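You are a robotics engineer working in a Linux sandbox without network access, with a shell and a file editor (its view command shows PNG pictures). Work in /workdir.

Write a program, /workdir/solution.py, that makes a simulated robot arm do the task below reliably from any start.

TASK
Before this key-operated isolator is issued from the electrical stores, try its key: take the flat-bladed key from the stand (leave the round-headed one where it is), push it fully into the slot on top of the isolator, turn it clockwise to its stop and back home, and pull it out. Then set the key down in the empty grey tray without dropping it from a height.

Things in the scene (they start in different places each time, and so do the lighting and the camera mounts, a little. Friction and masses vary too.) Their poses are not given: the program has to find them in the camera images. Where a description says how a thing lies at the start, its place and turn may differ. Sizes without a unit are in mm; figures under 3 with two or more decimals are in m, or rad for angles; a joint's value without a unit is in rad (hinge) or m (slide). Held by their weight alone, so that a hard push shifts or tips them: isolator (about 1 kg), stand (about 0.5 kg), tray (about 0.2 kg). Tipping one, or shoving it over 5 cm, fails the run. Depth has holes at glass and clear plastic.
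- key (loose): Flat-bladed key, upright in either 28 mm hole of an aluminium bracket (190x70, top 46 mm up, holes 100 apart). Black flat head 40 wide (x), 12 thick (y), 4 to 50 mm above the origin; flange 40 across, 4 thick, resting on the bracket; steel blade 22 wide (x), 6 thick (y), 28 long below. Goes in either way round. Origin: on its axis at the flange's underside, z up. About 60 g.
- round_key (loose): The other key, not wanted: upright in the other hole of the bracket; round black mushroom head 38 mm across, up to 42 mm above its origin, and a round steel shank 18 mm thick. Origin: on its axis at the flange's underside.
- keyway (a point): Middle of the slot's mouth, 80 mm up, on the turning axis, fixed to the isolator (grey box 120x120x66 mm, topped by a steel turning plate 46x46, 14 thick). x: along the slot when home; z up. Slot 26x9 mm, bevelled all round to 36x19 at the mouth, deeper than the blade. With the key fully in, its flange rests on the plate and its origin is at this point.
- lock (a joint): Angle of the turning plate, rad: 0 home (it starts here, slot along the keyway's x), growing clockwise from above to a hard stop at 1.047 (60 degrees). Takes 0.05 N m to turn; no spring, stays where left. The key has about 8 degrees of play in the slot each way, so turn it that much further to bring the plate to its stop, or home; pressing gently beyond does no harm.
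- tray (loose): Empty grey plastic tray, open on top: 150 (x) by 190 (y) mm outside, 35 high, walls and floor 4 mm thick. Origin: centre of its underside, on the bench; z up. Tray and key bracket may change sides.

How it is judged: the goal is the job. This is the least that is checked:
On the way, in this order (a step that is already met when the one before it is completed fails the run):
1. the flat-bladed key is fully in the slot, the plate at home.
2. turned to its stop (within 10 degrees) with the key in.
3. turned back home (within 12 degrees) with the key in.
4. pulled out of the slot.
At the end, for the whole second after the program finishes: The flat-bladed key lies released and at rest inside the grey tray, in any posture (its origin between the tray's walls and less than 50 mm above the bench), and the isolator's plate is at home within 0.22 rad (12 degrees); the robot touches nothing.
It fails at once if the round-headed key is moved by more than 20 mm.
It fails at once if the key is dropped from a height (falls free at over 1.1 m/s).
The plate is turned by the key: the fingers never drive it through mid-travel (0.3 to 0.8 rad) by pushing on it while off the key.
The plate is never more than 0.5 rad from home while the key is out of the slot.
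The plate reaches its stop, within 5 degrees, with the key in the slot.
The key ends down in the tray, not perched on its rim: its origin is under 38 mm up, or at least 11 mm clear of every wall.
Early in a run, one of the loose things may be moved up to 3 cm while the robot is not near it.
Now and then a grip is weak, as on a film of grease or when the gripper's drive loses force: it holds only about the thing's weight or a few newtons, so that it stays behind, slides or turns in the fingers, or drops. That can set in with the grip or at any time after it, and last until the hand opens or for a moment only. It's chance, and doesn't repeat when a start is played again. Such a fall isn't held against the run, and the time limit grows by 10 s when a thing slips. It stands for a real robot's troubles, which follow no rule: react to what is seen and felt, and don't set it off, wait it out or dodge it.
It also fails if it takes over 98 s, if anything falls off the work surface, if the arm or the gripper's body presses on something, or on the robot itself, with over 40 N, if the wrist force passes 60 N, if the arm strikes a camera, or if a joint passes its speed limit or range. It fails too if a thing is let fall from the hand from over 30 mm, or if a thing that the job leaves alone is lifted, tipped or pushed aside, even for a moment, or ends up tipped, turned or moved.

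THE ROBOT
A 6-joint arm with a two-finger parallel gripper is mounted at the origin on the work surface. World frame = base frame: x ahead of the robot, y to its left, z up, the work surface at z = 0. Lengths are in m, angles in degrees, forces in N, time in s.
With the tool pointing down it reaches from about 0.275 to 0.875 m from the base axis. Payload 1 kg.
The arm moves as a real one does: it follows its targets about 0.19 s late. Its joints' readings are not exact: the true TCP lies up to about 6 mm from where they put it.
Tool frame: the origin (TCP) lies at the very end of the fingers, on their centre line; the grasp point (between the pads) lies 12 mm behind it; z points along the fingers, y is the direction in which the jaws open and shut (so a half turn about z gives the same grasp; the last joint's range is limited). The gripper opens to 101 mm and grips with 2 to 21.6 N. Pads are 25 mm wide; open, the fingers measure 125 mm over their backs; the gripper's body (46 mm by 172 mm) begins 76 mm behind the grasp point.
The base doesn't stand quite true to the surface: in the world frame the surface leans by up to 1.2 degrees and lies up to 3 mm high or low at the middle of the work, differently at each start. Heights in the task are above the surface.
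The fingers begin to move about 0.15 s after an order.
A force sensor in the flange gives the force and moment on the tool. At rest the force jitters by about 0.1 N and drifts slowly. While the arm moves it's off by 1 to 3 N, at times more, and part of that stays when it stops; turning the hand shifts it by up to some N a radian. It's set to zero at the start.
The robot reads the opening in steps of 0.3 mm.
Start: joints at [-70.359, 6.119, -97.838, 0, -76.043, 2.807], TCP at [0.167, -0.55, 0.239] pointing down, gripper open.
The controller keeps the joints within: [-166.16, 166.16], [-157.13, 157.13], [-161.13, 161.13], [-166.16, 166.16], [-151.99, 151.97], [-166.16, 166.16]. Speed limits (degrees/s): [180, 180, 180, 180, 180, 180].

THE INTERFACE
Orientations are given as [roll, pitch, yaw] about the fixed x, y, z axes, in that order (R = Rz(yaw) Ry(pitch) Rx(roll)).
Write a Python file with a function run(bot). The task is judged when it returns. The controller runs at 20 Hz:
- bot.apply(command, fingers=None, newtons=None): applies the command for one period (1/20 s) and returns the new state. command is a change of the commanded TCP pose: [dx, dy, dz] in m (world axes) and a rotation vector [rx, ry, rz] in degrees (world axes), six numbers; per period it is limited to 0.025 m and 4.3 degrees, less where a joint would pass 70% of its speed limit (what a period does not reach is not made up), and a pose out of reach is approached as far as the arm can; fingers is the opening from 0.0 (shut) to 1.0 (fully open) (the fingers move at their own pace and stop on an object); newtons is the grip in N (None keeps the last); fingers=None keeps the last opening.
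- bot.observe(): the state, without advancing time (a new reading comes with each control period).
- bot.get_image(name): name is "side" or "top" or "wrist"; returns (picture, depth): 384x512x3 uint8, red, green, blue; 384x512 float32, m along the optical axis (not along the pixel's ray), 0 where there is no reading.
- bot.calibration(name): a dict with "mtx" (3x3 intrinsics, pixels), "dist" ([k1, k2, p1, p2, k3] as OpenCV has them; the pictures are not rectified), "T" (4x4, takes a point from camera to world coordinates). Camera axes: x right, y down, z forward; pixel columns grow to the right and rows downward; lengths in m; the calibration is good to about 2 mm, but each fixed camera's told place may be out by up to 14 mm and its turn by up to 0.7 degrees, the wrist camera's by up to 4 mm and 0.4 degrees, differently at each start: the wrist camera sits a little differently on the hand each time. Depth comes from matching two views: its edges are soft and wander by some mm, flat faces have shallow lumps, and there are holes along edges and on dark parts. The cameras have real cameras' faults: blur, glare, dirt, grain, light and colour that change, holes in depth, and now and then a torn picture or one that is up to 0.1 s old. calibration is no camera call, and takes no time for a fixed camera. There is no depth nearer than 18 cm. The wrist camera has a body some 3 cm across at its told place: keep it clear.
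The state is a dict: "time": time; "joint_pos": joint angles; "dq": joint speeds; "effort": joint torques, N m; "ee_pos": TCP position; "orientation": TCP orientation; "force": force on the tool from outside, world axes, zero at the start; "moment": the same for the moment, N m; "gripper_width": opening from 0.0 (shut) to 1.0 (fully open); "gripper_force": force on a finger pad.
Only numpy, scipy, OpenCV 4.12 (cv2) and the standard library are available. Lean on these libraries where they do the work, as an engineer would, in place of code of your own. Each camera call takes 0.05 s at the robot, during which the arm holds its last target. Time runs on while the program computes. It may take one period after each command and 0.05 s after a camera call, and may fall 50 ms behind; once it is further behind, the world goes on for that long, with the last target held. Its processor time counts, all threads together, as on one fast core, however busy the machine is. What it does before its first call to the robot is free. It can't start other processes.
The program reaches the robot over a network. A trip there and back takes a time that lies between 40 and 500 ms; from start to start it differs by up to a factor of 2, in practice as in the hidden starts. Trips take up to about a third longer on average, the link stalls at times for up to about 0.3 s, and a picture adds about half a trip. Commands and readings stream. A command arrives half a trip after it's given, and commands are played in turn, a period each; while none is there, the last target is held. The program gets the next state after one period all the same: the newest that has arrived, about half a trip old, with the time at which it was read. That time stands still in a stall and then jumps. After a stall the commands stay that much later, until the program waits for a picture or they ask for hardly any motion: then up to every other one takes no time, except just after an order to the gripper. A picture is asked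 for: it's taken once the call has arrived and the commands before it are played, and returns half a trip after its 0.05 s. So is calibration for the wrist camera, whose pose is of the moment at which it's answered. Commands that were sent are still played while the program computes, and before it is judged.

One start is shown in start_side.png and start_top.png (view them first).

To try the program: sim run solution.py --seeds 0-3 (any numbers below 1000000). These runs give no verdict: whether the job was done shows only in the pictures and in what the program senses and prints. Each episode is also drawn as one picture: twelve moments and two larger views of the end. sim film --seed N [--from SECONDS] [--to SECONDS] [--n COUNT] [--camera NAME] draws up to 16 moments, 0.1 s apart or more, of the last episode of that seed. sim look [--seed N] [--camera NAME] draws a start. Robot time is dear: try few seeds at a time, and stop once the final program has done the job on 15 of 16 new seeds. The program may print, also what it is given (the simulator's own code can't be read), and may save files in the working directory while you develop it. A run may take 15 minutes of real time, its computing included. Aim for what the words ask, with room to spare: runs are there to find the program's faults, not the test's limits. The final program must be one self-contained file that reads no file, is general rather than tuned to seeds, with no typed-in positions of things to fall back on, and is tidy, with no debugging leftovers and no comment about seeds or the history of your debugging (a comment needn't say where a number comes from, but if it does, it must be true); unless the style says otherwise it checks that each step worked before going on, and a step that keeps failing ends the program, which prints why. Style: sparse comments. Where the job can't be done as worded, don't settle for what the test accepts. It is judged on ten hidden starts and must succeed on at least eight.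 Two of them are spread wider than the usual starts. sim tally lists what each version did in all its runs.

View /workdir/start_side.png

View /workdir/start_top.png

```bash
cd /workdir; ls -la; sim --help; sim run --help; sim look --help; sim film --help; nproc; python3 -c "import matplotlib; print(1)"
```

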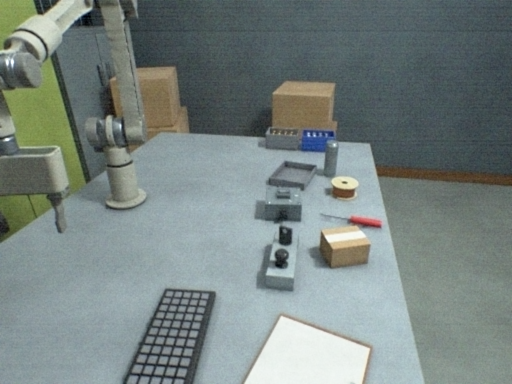

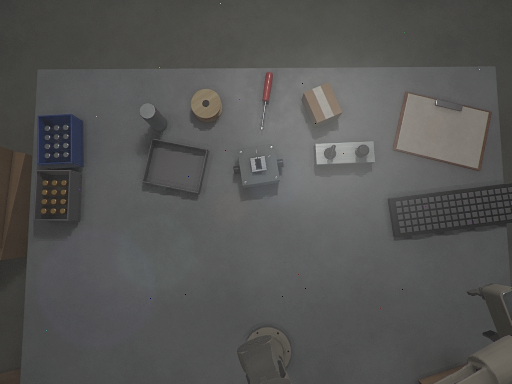

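```text
total 504
drwxr-xr-x  3 agent agent   4096 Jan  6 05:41 .
drwxr-xr-x 23 root  root    4096 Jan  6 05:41 ..
drwxr-xr-x  2 agent agent   4096 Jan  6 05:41 pics
-rw-r--r--  1 agent agent 287440 Jan  1  1970 start_side.png
-rw-r--r--  1 agent agent 209760 Jan  1  1970 start_top.png
usage: sim [-h] {run,look,film,tally} ...

positional arguments:
  {run,look,film,tally}

options:
  -h, --help            show this help message and exit
usage: sim run [-h] [--seeds SEEDS] [--film] program

positional arguments:
  program

options:
  -h, --help     show this help message and exit
  --seeds SEEDS
  --film
usage: sim look [-h] [--seed SEED] [--camera CAMERA]

options:
  -h, --help       show this help message and exit
  --seed SEED
  --camera CAMERA
usage: sim film [-h] [--seed SEED] [--from START] [--to STOP] [--n N]
                [--camera CAMERA]

options:
  -h, --help       show this help message and exit
  --seed SEED
  --from START
  --to STOP
  --n N
  --camera CAMERA
4
Traceback (most recent call last):
  File "<string>", line 1, in <module>
    import matplotlib; print(1)
    ^^^^^^^^^^^^^^^^^
ModuleNotFoundError: No module named 'matplotlib'
```

```bash
cd /workdir; for s in 1 2 3 4 5 6; do sim look --seed $s --camera top; done; sim look --seed 1 --camera wrist; ls pics; sim tally; python3 -V
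```

```text
picture: /workdir/pics/look_1.png
picture: /workdir/pics/look_2.png
picture: /workdir/pics/look_3.png
picture: /workdir/pics/look_4.png
picture: /workdir/pics/look_5.png
picture: /workdir/pics/look_6.png
picture: /workdir/pics/look_7.png
look_1.png
look_2.png
look_3.png
look_4.png
look_5.png
look_6.png
look_7.png
no runs yet
Python 3.13.15
```

```bash
cd /workdir; python3 -c "
import cv2,numpy as np
im=[cv2.imread(f'pics/look_{i}.png') for i in range(1,8)]
print([i.shape for i in im])
cv2.imwrite('m.png',np.vstack([np.hstack(im[:3]),np.hstack(im[3:6])]))"
```

View /workdir/m.png

View /workdir/pics/look_7.png

```text
[(384, 512, 3), (384, 512, 3), (384, 512, 3), (384, 512, 3), (384, 512, 3), (384, 512, 3), (384, 512, 3)]
```

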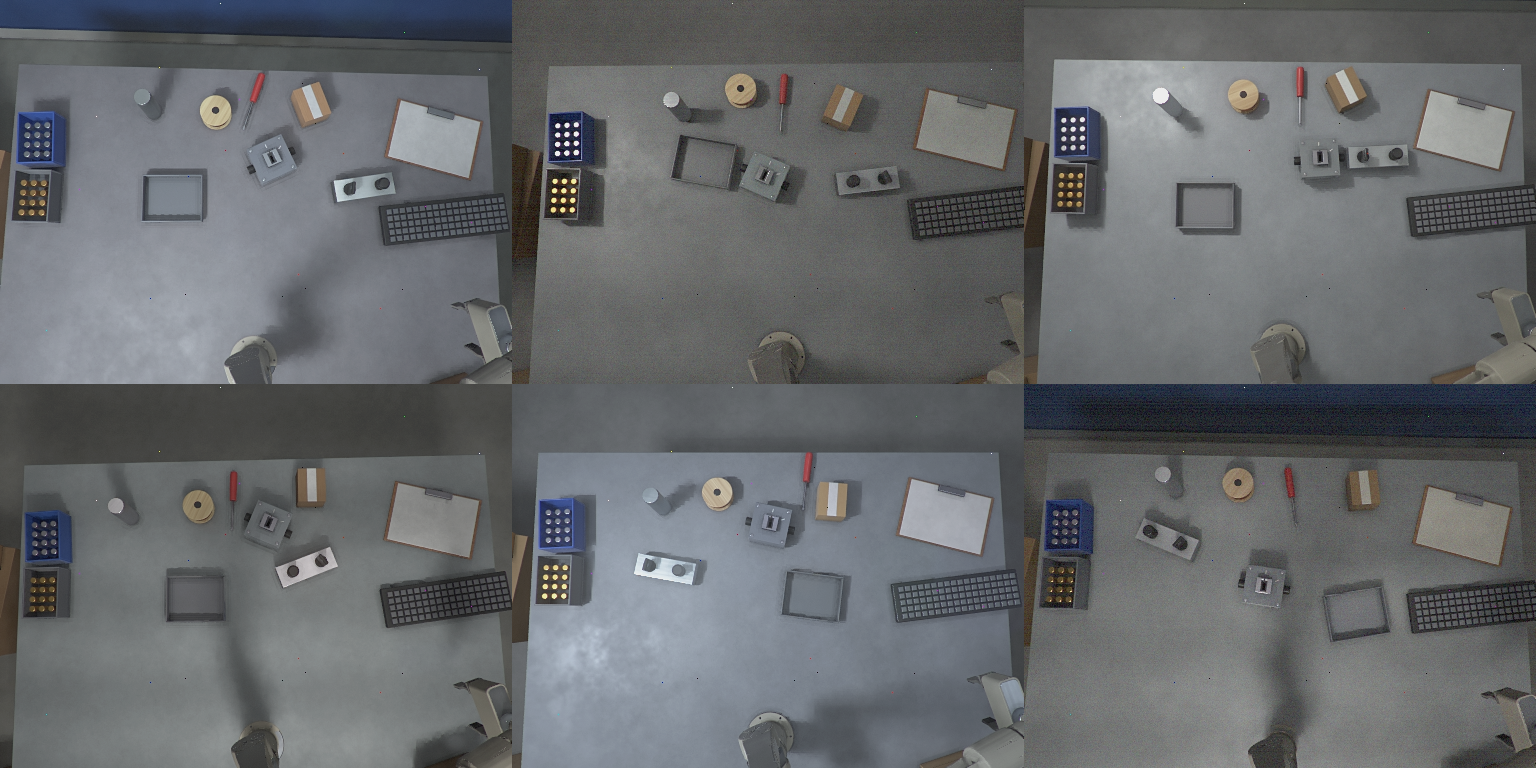

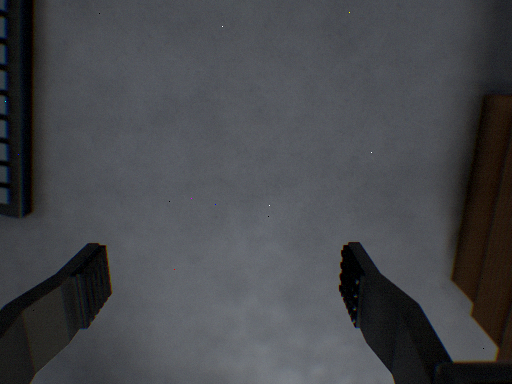

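```bash
cd /workdir; mkdir -p d; cat > p0.py <<'E'
import pickle, numpy as np, time
def run(bot):
    s=bot.observe(); print(s)
    D={'s':s}
    for n in ('top','side','wrist'):
        c=bot.calibration(n); print(n,c, bot.observe()['time'])
        D[n]=(c,[bot.get_image(n) for _ in range(3)])
        print(bot.observe()['time'])
    pickle.dump(D,open('d/p0_%d.pkl'%(time.time()*10%1e6),'wb'))
E
sim run p0.py --seeds 2-4; ls d
```

```text
seed 2: ran (3.84 s)
  peaks (forces smoothed over 0.04 s; joint_speed as a share of its limit): {'wrist_N': 0.51, 'joint_speed': 0.01}
  printed:
    {'time': 0.0, 'joint_pos': array([-70.35521396,   6.65947376, -98.66370056,   0.15286675,
           -76.05286028,   2.80979682]), 'dq': array([-0.02680858,  0.78858184, -1.02543904,  0.24911884, -0.2521632 ,
           -0.01081957]), 'effort': array([ -0.23350195, -16.18796634,  13.66638141,  -0.65889124,
            -0.07570332,  -0.02716189]), 'ee_pos': array([ 0.1650205 , -0.54375258,  0.2254459 ]), 'orientation': array([-179.92017157,    1.38165664,  -73.20267482]), 'force': array([0., 0., 0.]), 'moment': array([-7.41598707e-05,  7.01824934e-04,  5.29241587e-04]), 'gripper_force': 0.0, 'gripper_width': 1.0012705975779235}
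    top {'mtx': array([[370.864,   0.   , 255.5  ],
           [  0.   , 370.864, 191.5  ],
           [  0.   ,   0.   ,   1.   ]]), 'dist': array([-0.,  0.,  0.,  0.,  0.]), 'T': array([[ 0.00127333, -0.99488036,  0.10105172,  0.39954171],
           [-0.99891108,  0.00344734,  0.04652699, -0.01107666],
           [-0.04663715, -0.10100093, -0.99379263,  1.21287566],
           [ 0.        ,  0.        ,  0.        ,  1.        ]])} 0.0
    0.775
    side {'mtx': array([[340.704,   0.   , 255.5  ],
           [  0.   , 340.704, 191.5  ],
           [  0.   ,   0.   ,   1.   ]]), 'dist': array([-0.05,  0.06,  0.  ,  0.  ,  0.  ]), 'T': array([[ 0.98069879,  0.11537001, -0.15785957,  0.70518607],
           [ 0.19241369, -0.42600951,  0.88402085, -0.98266593],
           [ 0.03473982, -0.89733252, -0.43998578,  0.60474723],
           [ 0.        ,  0.        ,  0.        ,  1.        ]])} 0.775
    1.575
    wrist {'mtx': array([[370.16 ,   0.   , 254.54 ],
           [  0.   , 370.128, 193.332],
           [  0.   ,   0.   ,   1.   ]]), 'dist': array([ 0.009  , -0.05679,  0.00047, -0.00112,  0.03785]), 'T': array([[-0.95714848, -0.27624398, -0.08692553,  0.17670829],
           [-0.28959282,  0.91126985,  0.29278533, -0.62219009],
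           [-0.00166757,  0.30541205, -0.95221883,  0.36979753],
           [ 0.        ,  0.        ,  0.        ,  1.        ]])} 1.7167
    2.4583
seed 3: ran (3.68 s)
  peaks (forces smoothed over 0.04 s; joint_speed as a share of its limit): {'wrist_N': 0.53, 'joint_speed': 0.01}
  printed:
    {'time': 0.0, 'joint_pos': array([-70.35159686,   6.66742058, -98.66046858,   0.15702465,
           -76.04108309,   2.8077622 ]), 'dq': array([-0.0500289 ,  0.83440415, -1.05698418,  0.24488897, -0.22763263,
           -0.00820423]), 'effort': array([-4.77281530e-01, -1.64836246e+01,  1.35819134e+01, -6.34253245e-01,
           -8.19967875e-02, -5.35228387e-03]), 'ee_pos': array([ 0.16510206, -0.54381127,  0.22539222]), 'orientation': array([-179.9157739 ,    1.37479888,  -73.19804758]), 'force': array([0., 0., 0.]), 'moment': array([-0.0038031 ,  0.00059567,  0.0028992 ]), 'gripper_force': 0.0, 'gripper_width': 1.0012705975779235}
    top {'mtx': array([[370.864,   0.   , 255.5  ],
           [  0.   , 370.864, 191.5  ],
           [  0.   ,   0.   ,   1.   ]]), 'dist': array([-0.,  0.,  0.,  0.,  0.]), 'T': array([[ 0.01530421, -0.99693521,  0.0767201 ,  0.40711986],
           [-0.99986373, -0.01478391,  0.00734528, -0.00441029],
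           [-0.00618855, -0.07682206, -0.99702561,  1.24098761],
           [ 0.        ,  0.        ,  0.        ,  1.        ]])} 0.0
    0.6833
    side {'mtx': array([[340.704,   0.   , 255.5  ],
           [  0.   , 340.704, 191.5  ],
           [  0.   ,   0.   ,   1.   ]]), 'dist': array([-0.05,  0.06,  0.  ,  0.  ,  0.  ]), 'T': array([[ 0.97841873,  0.12384694, -0.16540471,  0.70862827],
           [ 0.20411294, -0.45466445,  0.86695914, -0.97193563],
           [ 0.0321666 , -0.8820103 , -0.47013098,  0.60464103],
           [ 0.        ,  0.        ,  0.        ,  1.        ]])} 0.6833
    1.4333
    wrist {'mtx': array([[370.16 ,   0.   , 254.54 ],
           [  0.   , 370.128, 193.332],
           [  0.   ,   0.   ,   1.   ]]), 'dist': array([ 0.009  , -0.05679,  0.00047, -0.00112,  0.03785]), 'T': array([[-0.95711393, -0.27643265, -0.08670588,  0.17683217],
           [-0.28970661,  0.91143898,  0.29214563, -0.62230599],
           [-0.00173147,  0.30473592, -0.95243531,  0.37011805],
           [ 0.        ,  0.        ,  0.        ,  1.        ]])} 1.5583
    2.3167
seed 4: ran (4.75 s)
  peaks (forces smoothed over 0.04 s; joint_speed as a share of its limit): {'wrist_N': 0.37, 'joint_speed': 0.0}
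  printed:
    {'time': 0.0, 'joint_pos': array([-70.36956793,   6.10255882, -98.65788571,   0.14305652,
           -76.04700861,   2.80753472]), 'dq': array([ 0.09035454,  0.20712628, -0.26638422,  0.09299267, -0.10424903,
            0.0115828 ]), 'effort': array([  0.2271835 , -17.00734632,  13.61251196,  -0.5849397 ,
            -0.10991703,  -0.02067656]), 'ee_pos': array([ 0.16498442, -0.54422423,  0.23102402]), 'orientation': array([-179.90137131,    0.81330199,  -73.21187556]), 'force': array([0., 0., 0.]), 'moment': array([ 0.00067464, -0.0012618 ,  0.00590462]), 'gripper_force': 0.0, 'gripper_width': 1.0012705975779235}
    top {'mtx': array([[370.864,   0.   , 255.5  ],
           [  0.   , 370.864, 191.5  ],
           [  0.   ,   0.   ,   1.   ]]), 'dist': array([-0.,  0.,  0.,  0.,  0.]), 'T': array([[-3.25410462e-02, -9.95913710e-01,  8.42434678e-02,
             4.31732374e-01],
           [-9.99470386e-01,  3.24393634e-02, -2.57593008e-03,
             1.22392333e-02],
           [-1.67400382e-04, -8.42826747e-02, -9.96441871e-01,
             1.22843148e+00],
           [ 0.00000000e+00,  0.00000000e+00,  0.00000000e+00,
             1.00000000e+00]])} 0.0
    0.95
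    side {'mtx': array([[340.704,   0.   , 255.5  ],
           [  0.   , 340.704, 191.5  ],
           [  0.   ,   0.   ,   1.   ]]), 'dist': array([-0.05,  0.06,  0.  ,  0.  ,  0.  ]), 'T': array([[ 0.98737119,  0.04525782, -0.15182178,  0.70346729],
           [ 0.15499631, -0.47423158,  0.86664904, -0.97913728],
           [-0.03277604, -0.87923611, -0.4752574 ,  0.61172913],
           [ 0.        ,  0.        ,  0.        ,  1.        ]])} 0.95
    2.05
    wrist {'mtx': array([[370.16 ,   0.   , 254.54 ],
           [  0.   , 370.128, 193.332],
           [  0.   ,   0.   ,   1.   ]]), 'dist': array([ 0.009  , -0.05679,  0.00047, -0.00112,  0.03785]), 'T': array([[-0.95719911, -0.27701657, -0.08385513,  0.17617879],
           [-0.28942391,  0.91420931,  0.28364614, -0.62131981],
           [-0.00191354,  0.29577552, -0.95525556,  0.37630469],
           [ 0.        ,  0.        ,  0.        ,  1.        ]])} 2.2833
    3.3167
3 run
p0_141272.pkl
p0_141276.pkl
```

```bash
cd /workdir; cat > v0.py <<'E'
import pickle,glob,cv2,numpy as np
from scipy.spatial.transform import Rotation as R
out=[]
for f in sorted(glob.glob('d/p0*')):
    D=pickle.load(open(f,'rb'))
    c,ims=D['top']
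    v,u=np.mgrid[:384,:512]
    r=cv2.undistortPoints(np.stack([u,v],-1).reshape(-1,1,2).astype(float),c['mtx'],c['dist']).reshape(384,512,2)
    row=[]
    for d in (ims[0][1],np.median([i[1] for i in ims],0)):
        P=np.dstack([r*d[...,None],d])@c['T'][:3,:3].T+c['T'][:3,3]
        z=cv2.applyColorMap(np.clip((P[...,2]+.02)/.13*255,0,255).astype(np.uint8),cv2.COLORMAP_TURBO); z[d==0]=0
        row.append(cv2.resize(z[60:260,100:420],None,fx=2.5,fy=2.5,interpolation=0))
    out.append(np.hstack(row))
    s=D['s'];T=np.eye(4);T[:3,:3]=R.from_euler('xyz',s['orientation'],degrees=True).as_matrix();T[:3,3]=s['ee_pos']
    print(np.round(np.linalg.inv(T)@D['wrist'][0]['T'],4))
cv2.imwrite('m.png',np.vstack(out))
E
python3 v0.py; ls d
```

View /workdir/m.png

```text
[[ 7.000e-04 -9.593e-01 -2.824e-01  7.500e-02]
 [ 1.000e+00  7.000e-04 -1.000e-04  1.130e-02]
 [ 3.000e-04 -2.824e-01  9.593e-01 -1.462e-01]
 [ 0.000e+00  0.000e+00  0.000e+00  1.000e+00]]
[[ 6.000e-04 -9.594e-01 -2.822e-01  7.500e-02]
 [ 1.000e+00  7.000e-04  0.000e+00  1.130e-02]
 [ 2.000e-04 -2.822e-01  9.594e-01 -1.464e-01]
 [ 0.000e+00  0.000e+00  0.000e+00  1.000e+00]]
p0_141272.pkl
p0_141276.pkl
```

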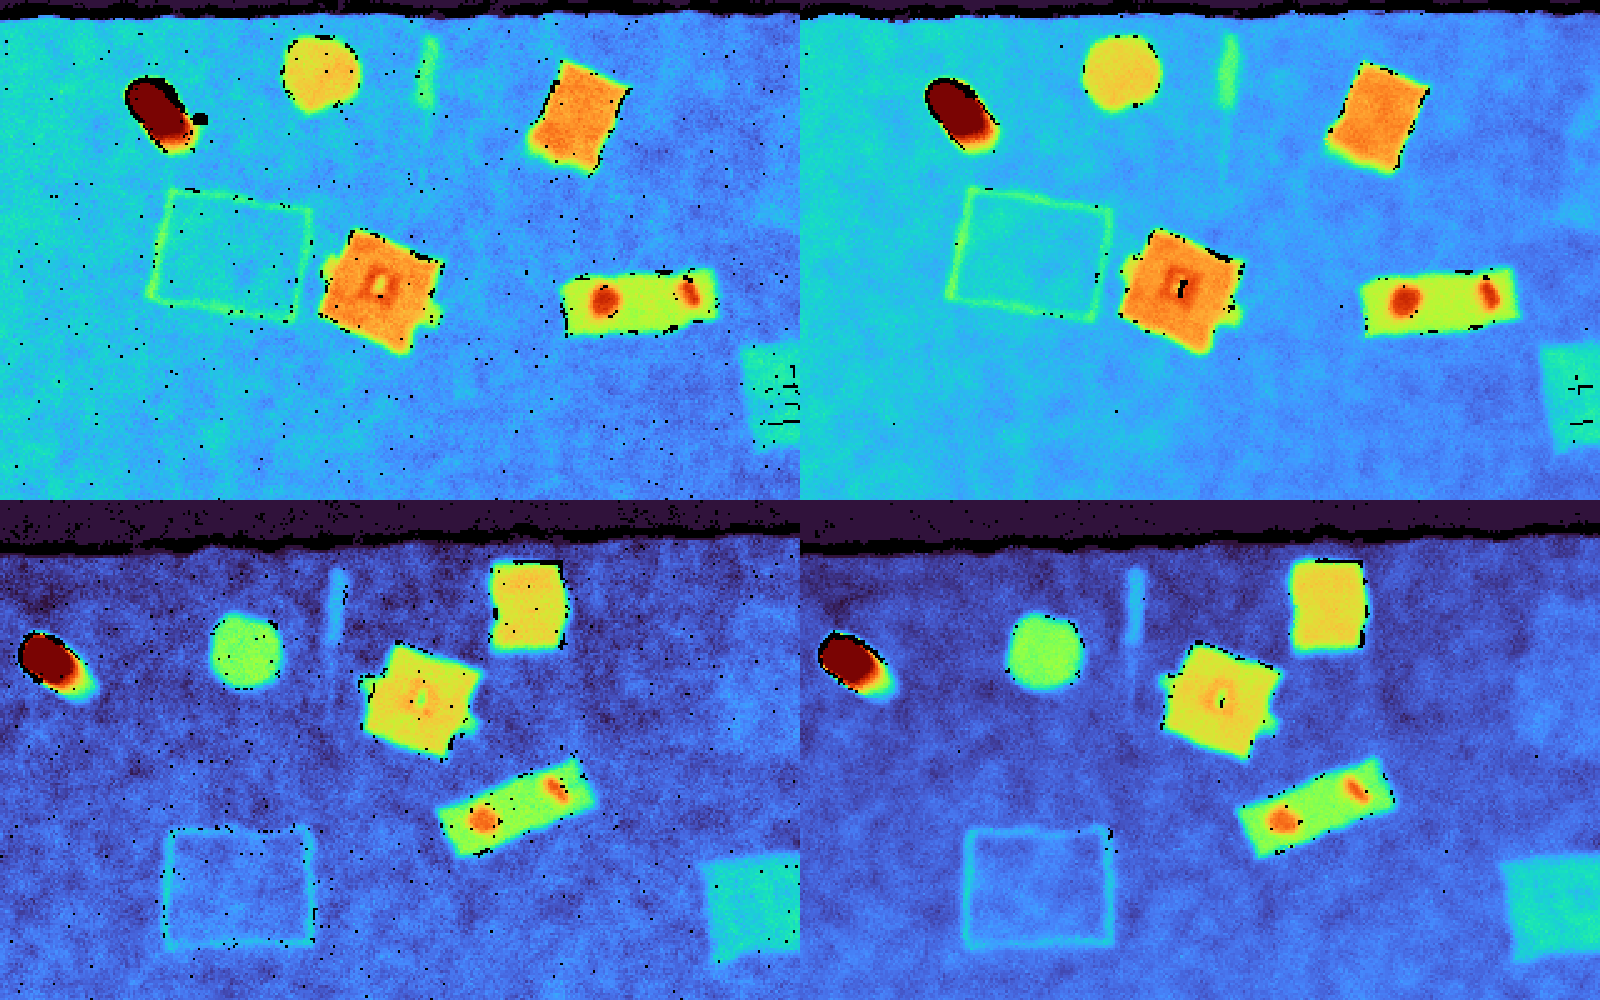

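```bash
cd /workdir; cat > base.py <<'E'
import cv2
import numpy as np
from scipy.spatial.transform import Rotation

cv2.setNumThreads(1)
DT = 0.05


class Failure(Exception):
    pass


def wrap(angle, period):
    return (angle + period / 2) % period - period / 2


def rot2(deg):
    c, s = np.cos(np.radians(deg)), np.sin(np.radians(deg))
    return np.array([[c, -s], [s, c]])


_RAYS = {}


def rays(cal):
    key = cal["mtx"].tobytes()
    if key not in _RAYS:
        v, u = np.mgrid[:384, :512]
        px = np.stack([u, v], -1).reshape(-1, 1, 2).astype(np.float32)
        xy = cv2.undistortPoints(px, cal["mtx"], cal["dist"]).reshape(384, 512, 2)
        _RAYS[key] = np.dstack([xy, np.ones((384, 512), np.float32)])
    return _RAYS[key]


def cloud(cal, depth):
    pts = cv2.transform(rays(cal) * depth[..., None], cal["T"][:3].astype(np.float32))
    pts[depth <= 0] = np.nan
    return pts


def fit_plane(pts, bands):
    """z = a x + b y + c through the most populated level of the points."""
    A = np.c_[pts[:, :2], np.ones(len(pts))]
    coef = np.array([0, 0, np.median(pts[:, 2])])
    for band in bands:
        near = np.abs(pts[:, 2] - A @ coef) < band
        coef = np.linalg.lstsq(A[near], pts[near, 2], rcond=None)[0]
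    return coef


class HeightMap:
    def __init__(self, pts, plane, lo, hi, cell):
        self.lo, self.cell = np.asarray(lo, float), cell
        shape = np.ceil((np.asarray(hi) - lo) / cell).astype(int)
        pts = pts[np.isfinite(pts[..., 2])]
        ij = np.round((pts[:, :2] - self.lo) / cell).astype(int)
        ok = np.all((ij >= 0) & (ij < shape), 1)
        pts, ij = pts[ok], ij[ok]
        h = np.full(shape, -1, np.float32)
        np.maximum.at(h, (ij[:, 0], ij[:, 1]), (pts[:, 2] - pts[:, :2] @ plane[:2] - plane[2]).astype(np.float32))
        self.h = np.where(h > -1, h, cv2.dilate(h, np.ones((3, 3), np.uint8))).clip(0)

    def band(self, lo, hi):
        return ((self.h > lo) & (self.h < hi)).astype(np.float32)

    def match(self, terms, radius, yaws, allowed=None):
        """Best (score, xy, yaw); each term is (feature map, region(x, y), weight of its mean)."""
        n = int(radius / self.cell)
        grid = np.stack(np.mgrid[-n:n + 1, -n:n + 1], -1) * self.cell
        best = (-np.inf, None, None)
        for yaw in yaws:
            local = grid @ rot2(yaw)
            score = 0
            for feature, regions in terms:
                kernel = 0
                for region, weight in regions:
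                    mask = region(local[..., 0], local[..., 1])
                    kernel = kernel + mask * weight / mask.sum()
                score = score + cv2.filter2D(feature, -1, kernel.astype(np.float32), borderType=cv2.BORDER_CONSTANT)
            if allowed is not None:
                score = np.where(allowed, score, -np.inf)
            ij = np.unravel_index(np.argmax(score), score.shape)
            if score[ij] > best[0]:
                best = (float(score[ij]), self.lo + np.array(ij) * self.cell, float(yaw))
        return best


def box(sx, sy):
    return lambda x, y: (np.abs(x) <= sx / 2) & (np.abs(y) <= sy / 2)


def frame(sx, sy, inner, outer):
    return lambda x, y: box(sx + 2 * outer, sy + 2 * outer)(x, y) & ~box(sx + 2 * inner, sy + 2 * inner)(x, y)


def find_isolator(hm):
    body = [(box(.115, .115), 1), (frame(.12, .12, .008, .02), -1)]
    return hm.match([(hm.band(.056, .092), body), (hm.band(.072, .092), [(box(.046, .046), .3), (frame(.07, .07, 0, .02), -.3)])], .115, range(-45, 45, 6))


def find_stand(hm):
    body = [(box(.065, .185), 1), (frame(.07, .19, .008, .02), -1)]
    holes = lambda x, y: np.hypot(x, np.abs(y) - .05) < .015
    rest = lambda x, y: box(.065, .185)(x, y) & (np.hypot(x, np.abs(y) - .05) > .026)
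    return hm.match([(hm.band(.034, .105), body), (hm.band(.06, .11), [(holes, .5), (rest, -1)])], .13, range(-90, 90, 6))


def find_tray(hm):
    rim = [(frame(.15, .19, -.006, .002), 1), (box(.12, .16), -1), (frame(.15, .19, .01, .018), -.5)]
    return hm.match([(np.minimum(hm.h, .014) / np.float32(.014), rim)], .15, range(-90, 90, 5))


def survey(cal, depths):
    stack = np.array(depths)
    depth = stack.sum(0) / np.maximum((stack > 0).sum(0), 1).astype(np.float32)
    pts = cloud(cal, depth)
    few = pts[::4, ::4].reshape(-1, 3)
    few = few[(few[:, 0] > .15) & (few[:, 0] < .75) & (np.abs(few[:, 1]) < .5)]
    plane = fit_plane(few, (.03, .015, .008, .005))
    return HeightMap(pts, plane, (.2, -.56), (.86, .56), .004), plane
E
cat > v1.py <<'E'
from base import *
import pickle,glob,time
for f in sorted(glob.glob('d/p0*')):
    D=pickle.load(open(f,'rb'))
    c,ims=D['top']
    t=time.time()
    hm,pl=survey(c,[i[1] for i in ims[:2]]);print(pl,time.time()-t)
    for fn in (find_isolator,find_stand,find_tray):
        print(fn(hm),time.time()-t)
E
python3 v1.py
```

```text
[0.00622448 0.01691636 0.00451387] 0.0400240421295166
(1.1550260782241821, array([0.568, 0.056]), -27.0) 0.1238715648651123
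(1.448185920715332, array([ 0.556, -0.272]), 6.0) 0.22995495796203613
(0.5637364983558655, array([0.62 , 0.252]), -10.0) 0.29595422744750977
[-0.01488382 -0.00053277  0.00299573] 0.017258882522583008
(1.089715838432312, array([ 0.7  , -0.036]), -21.0) 0.1019127368927002
(1.4422156810760498, array([ 0.556, -0.156]), 18.0) 0.20787692070007324
(0.5248333811759949, array([0.468, 0.212]), 0.0) 0.2721273899078369
```

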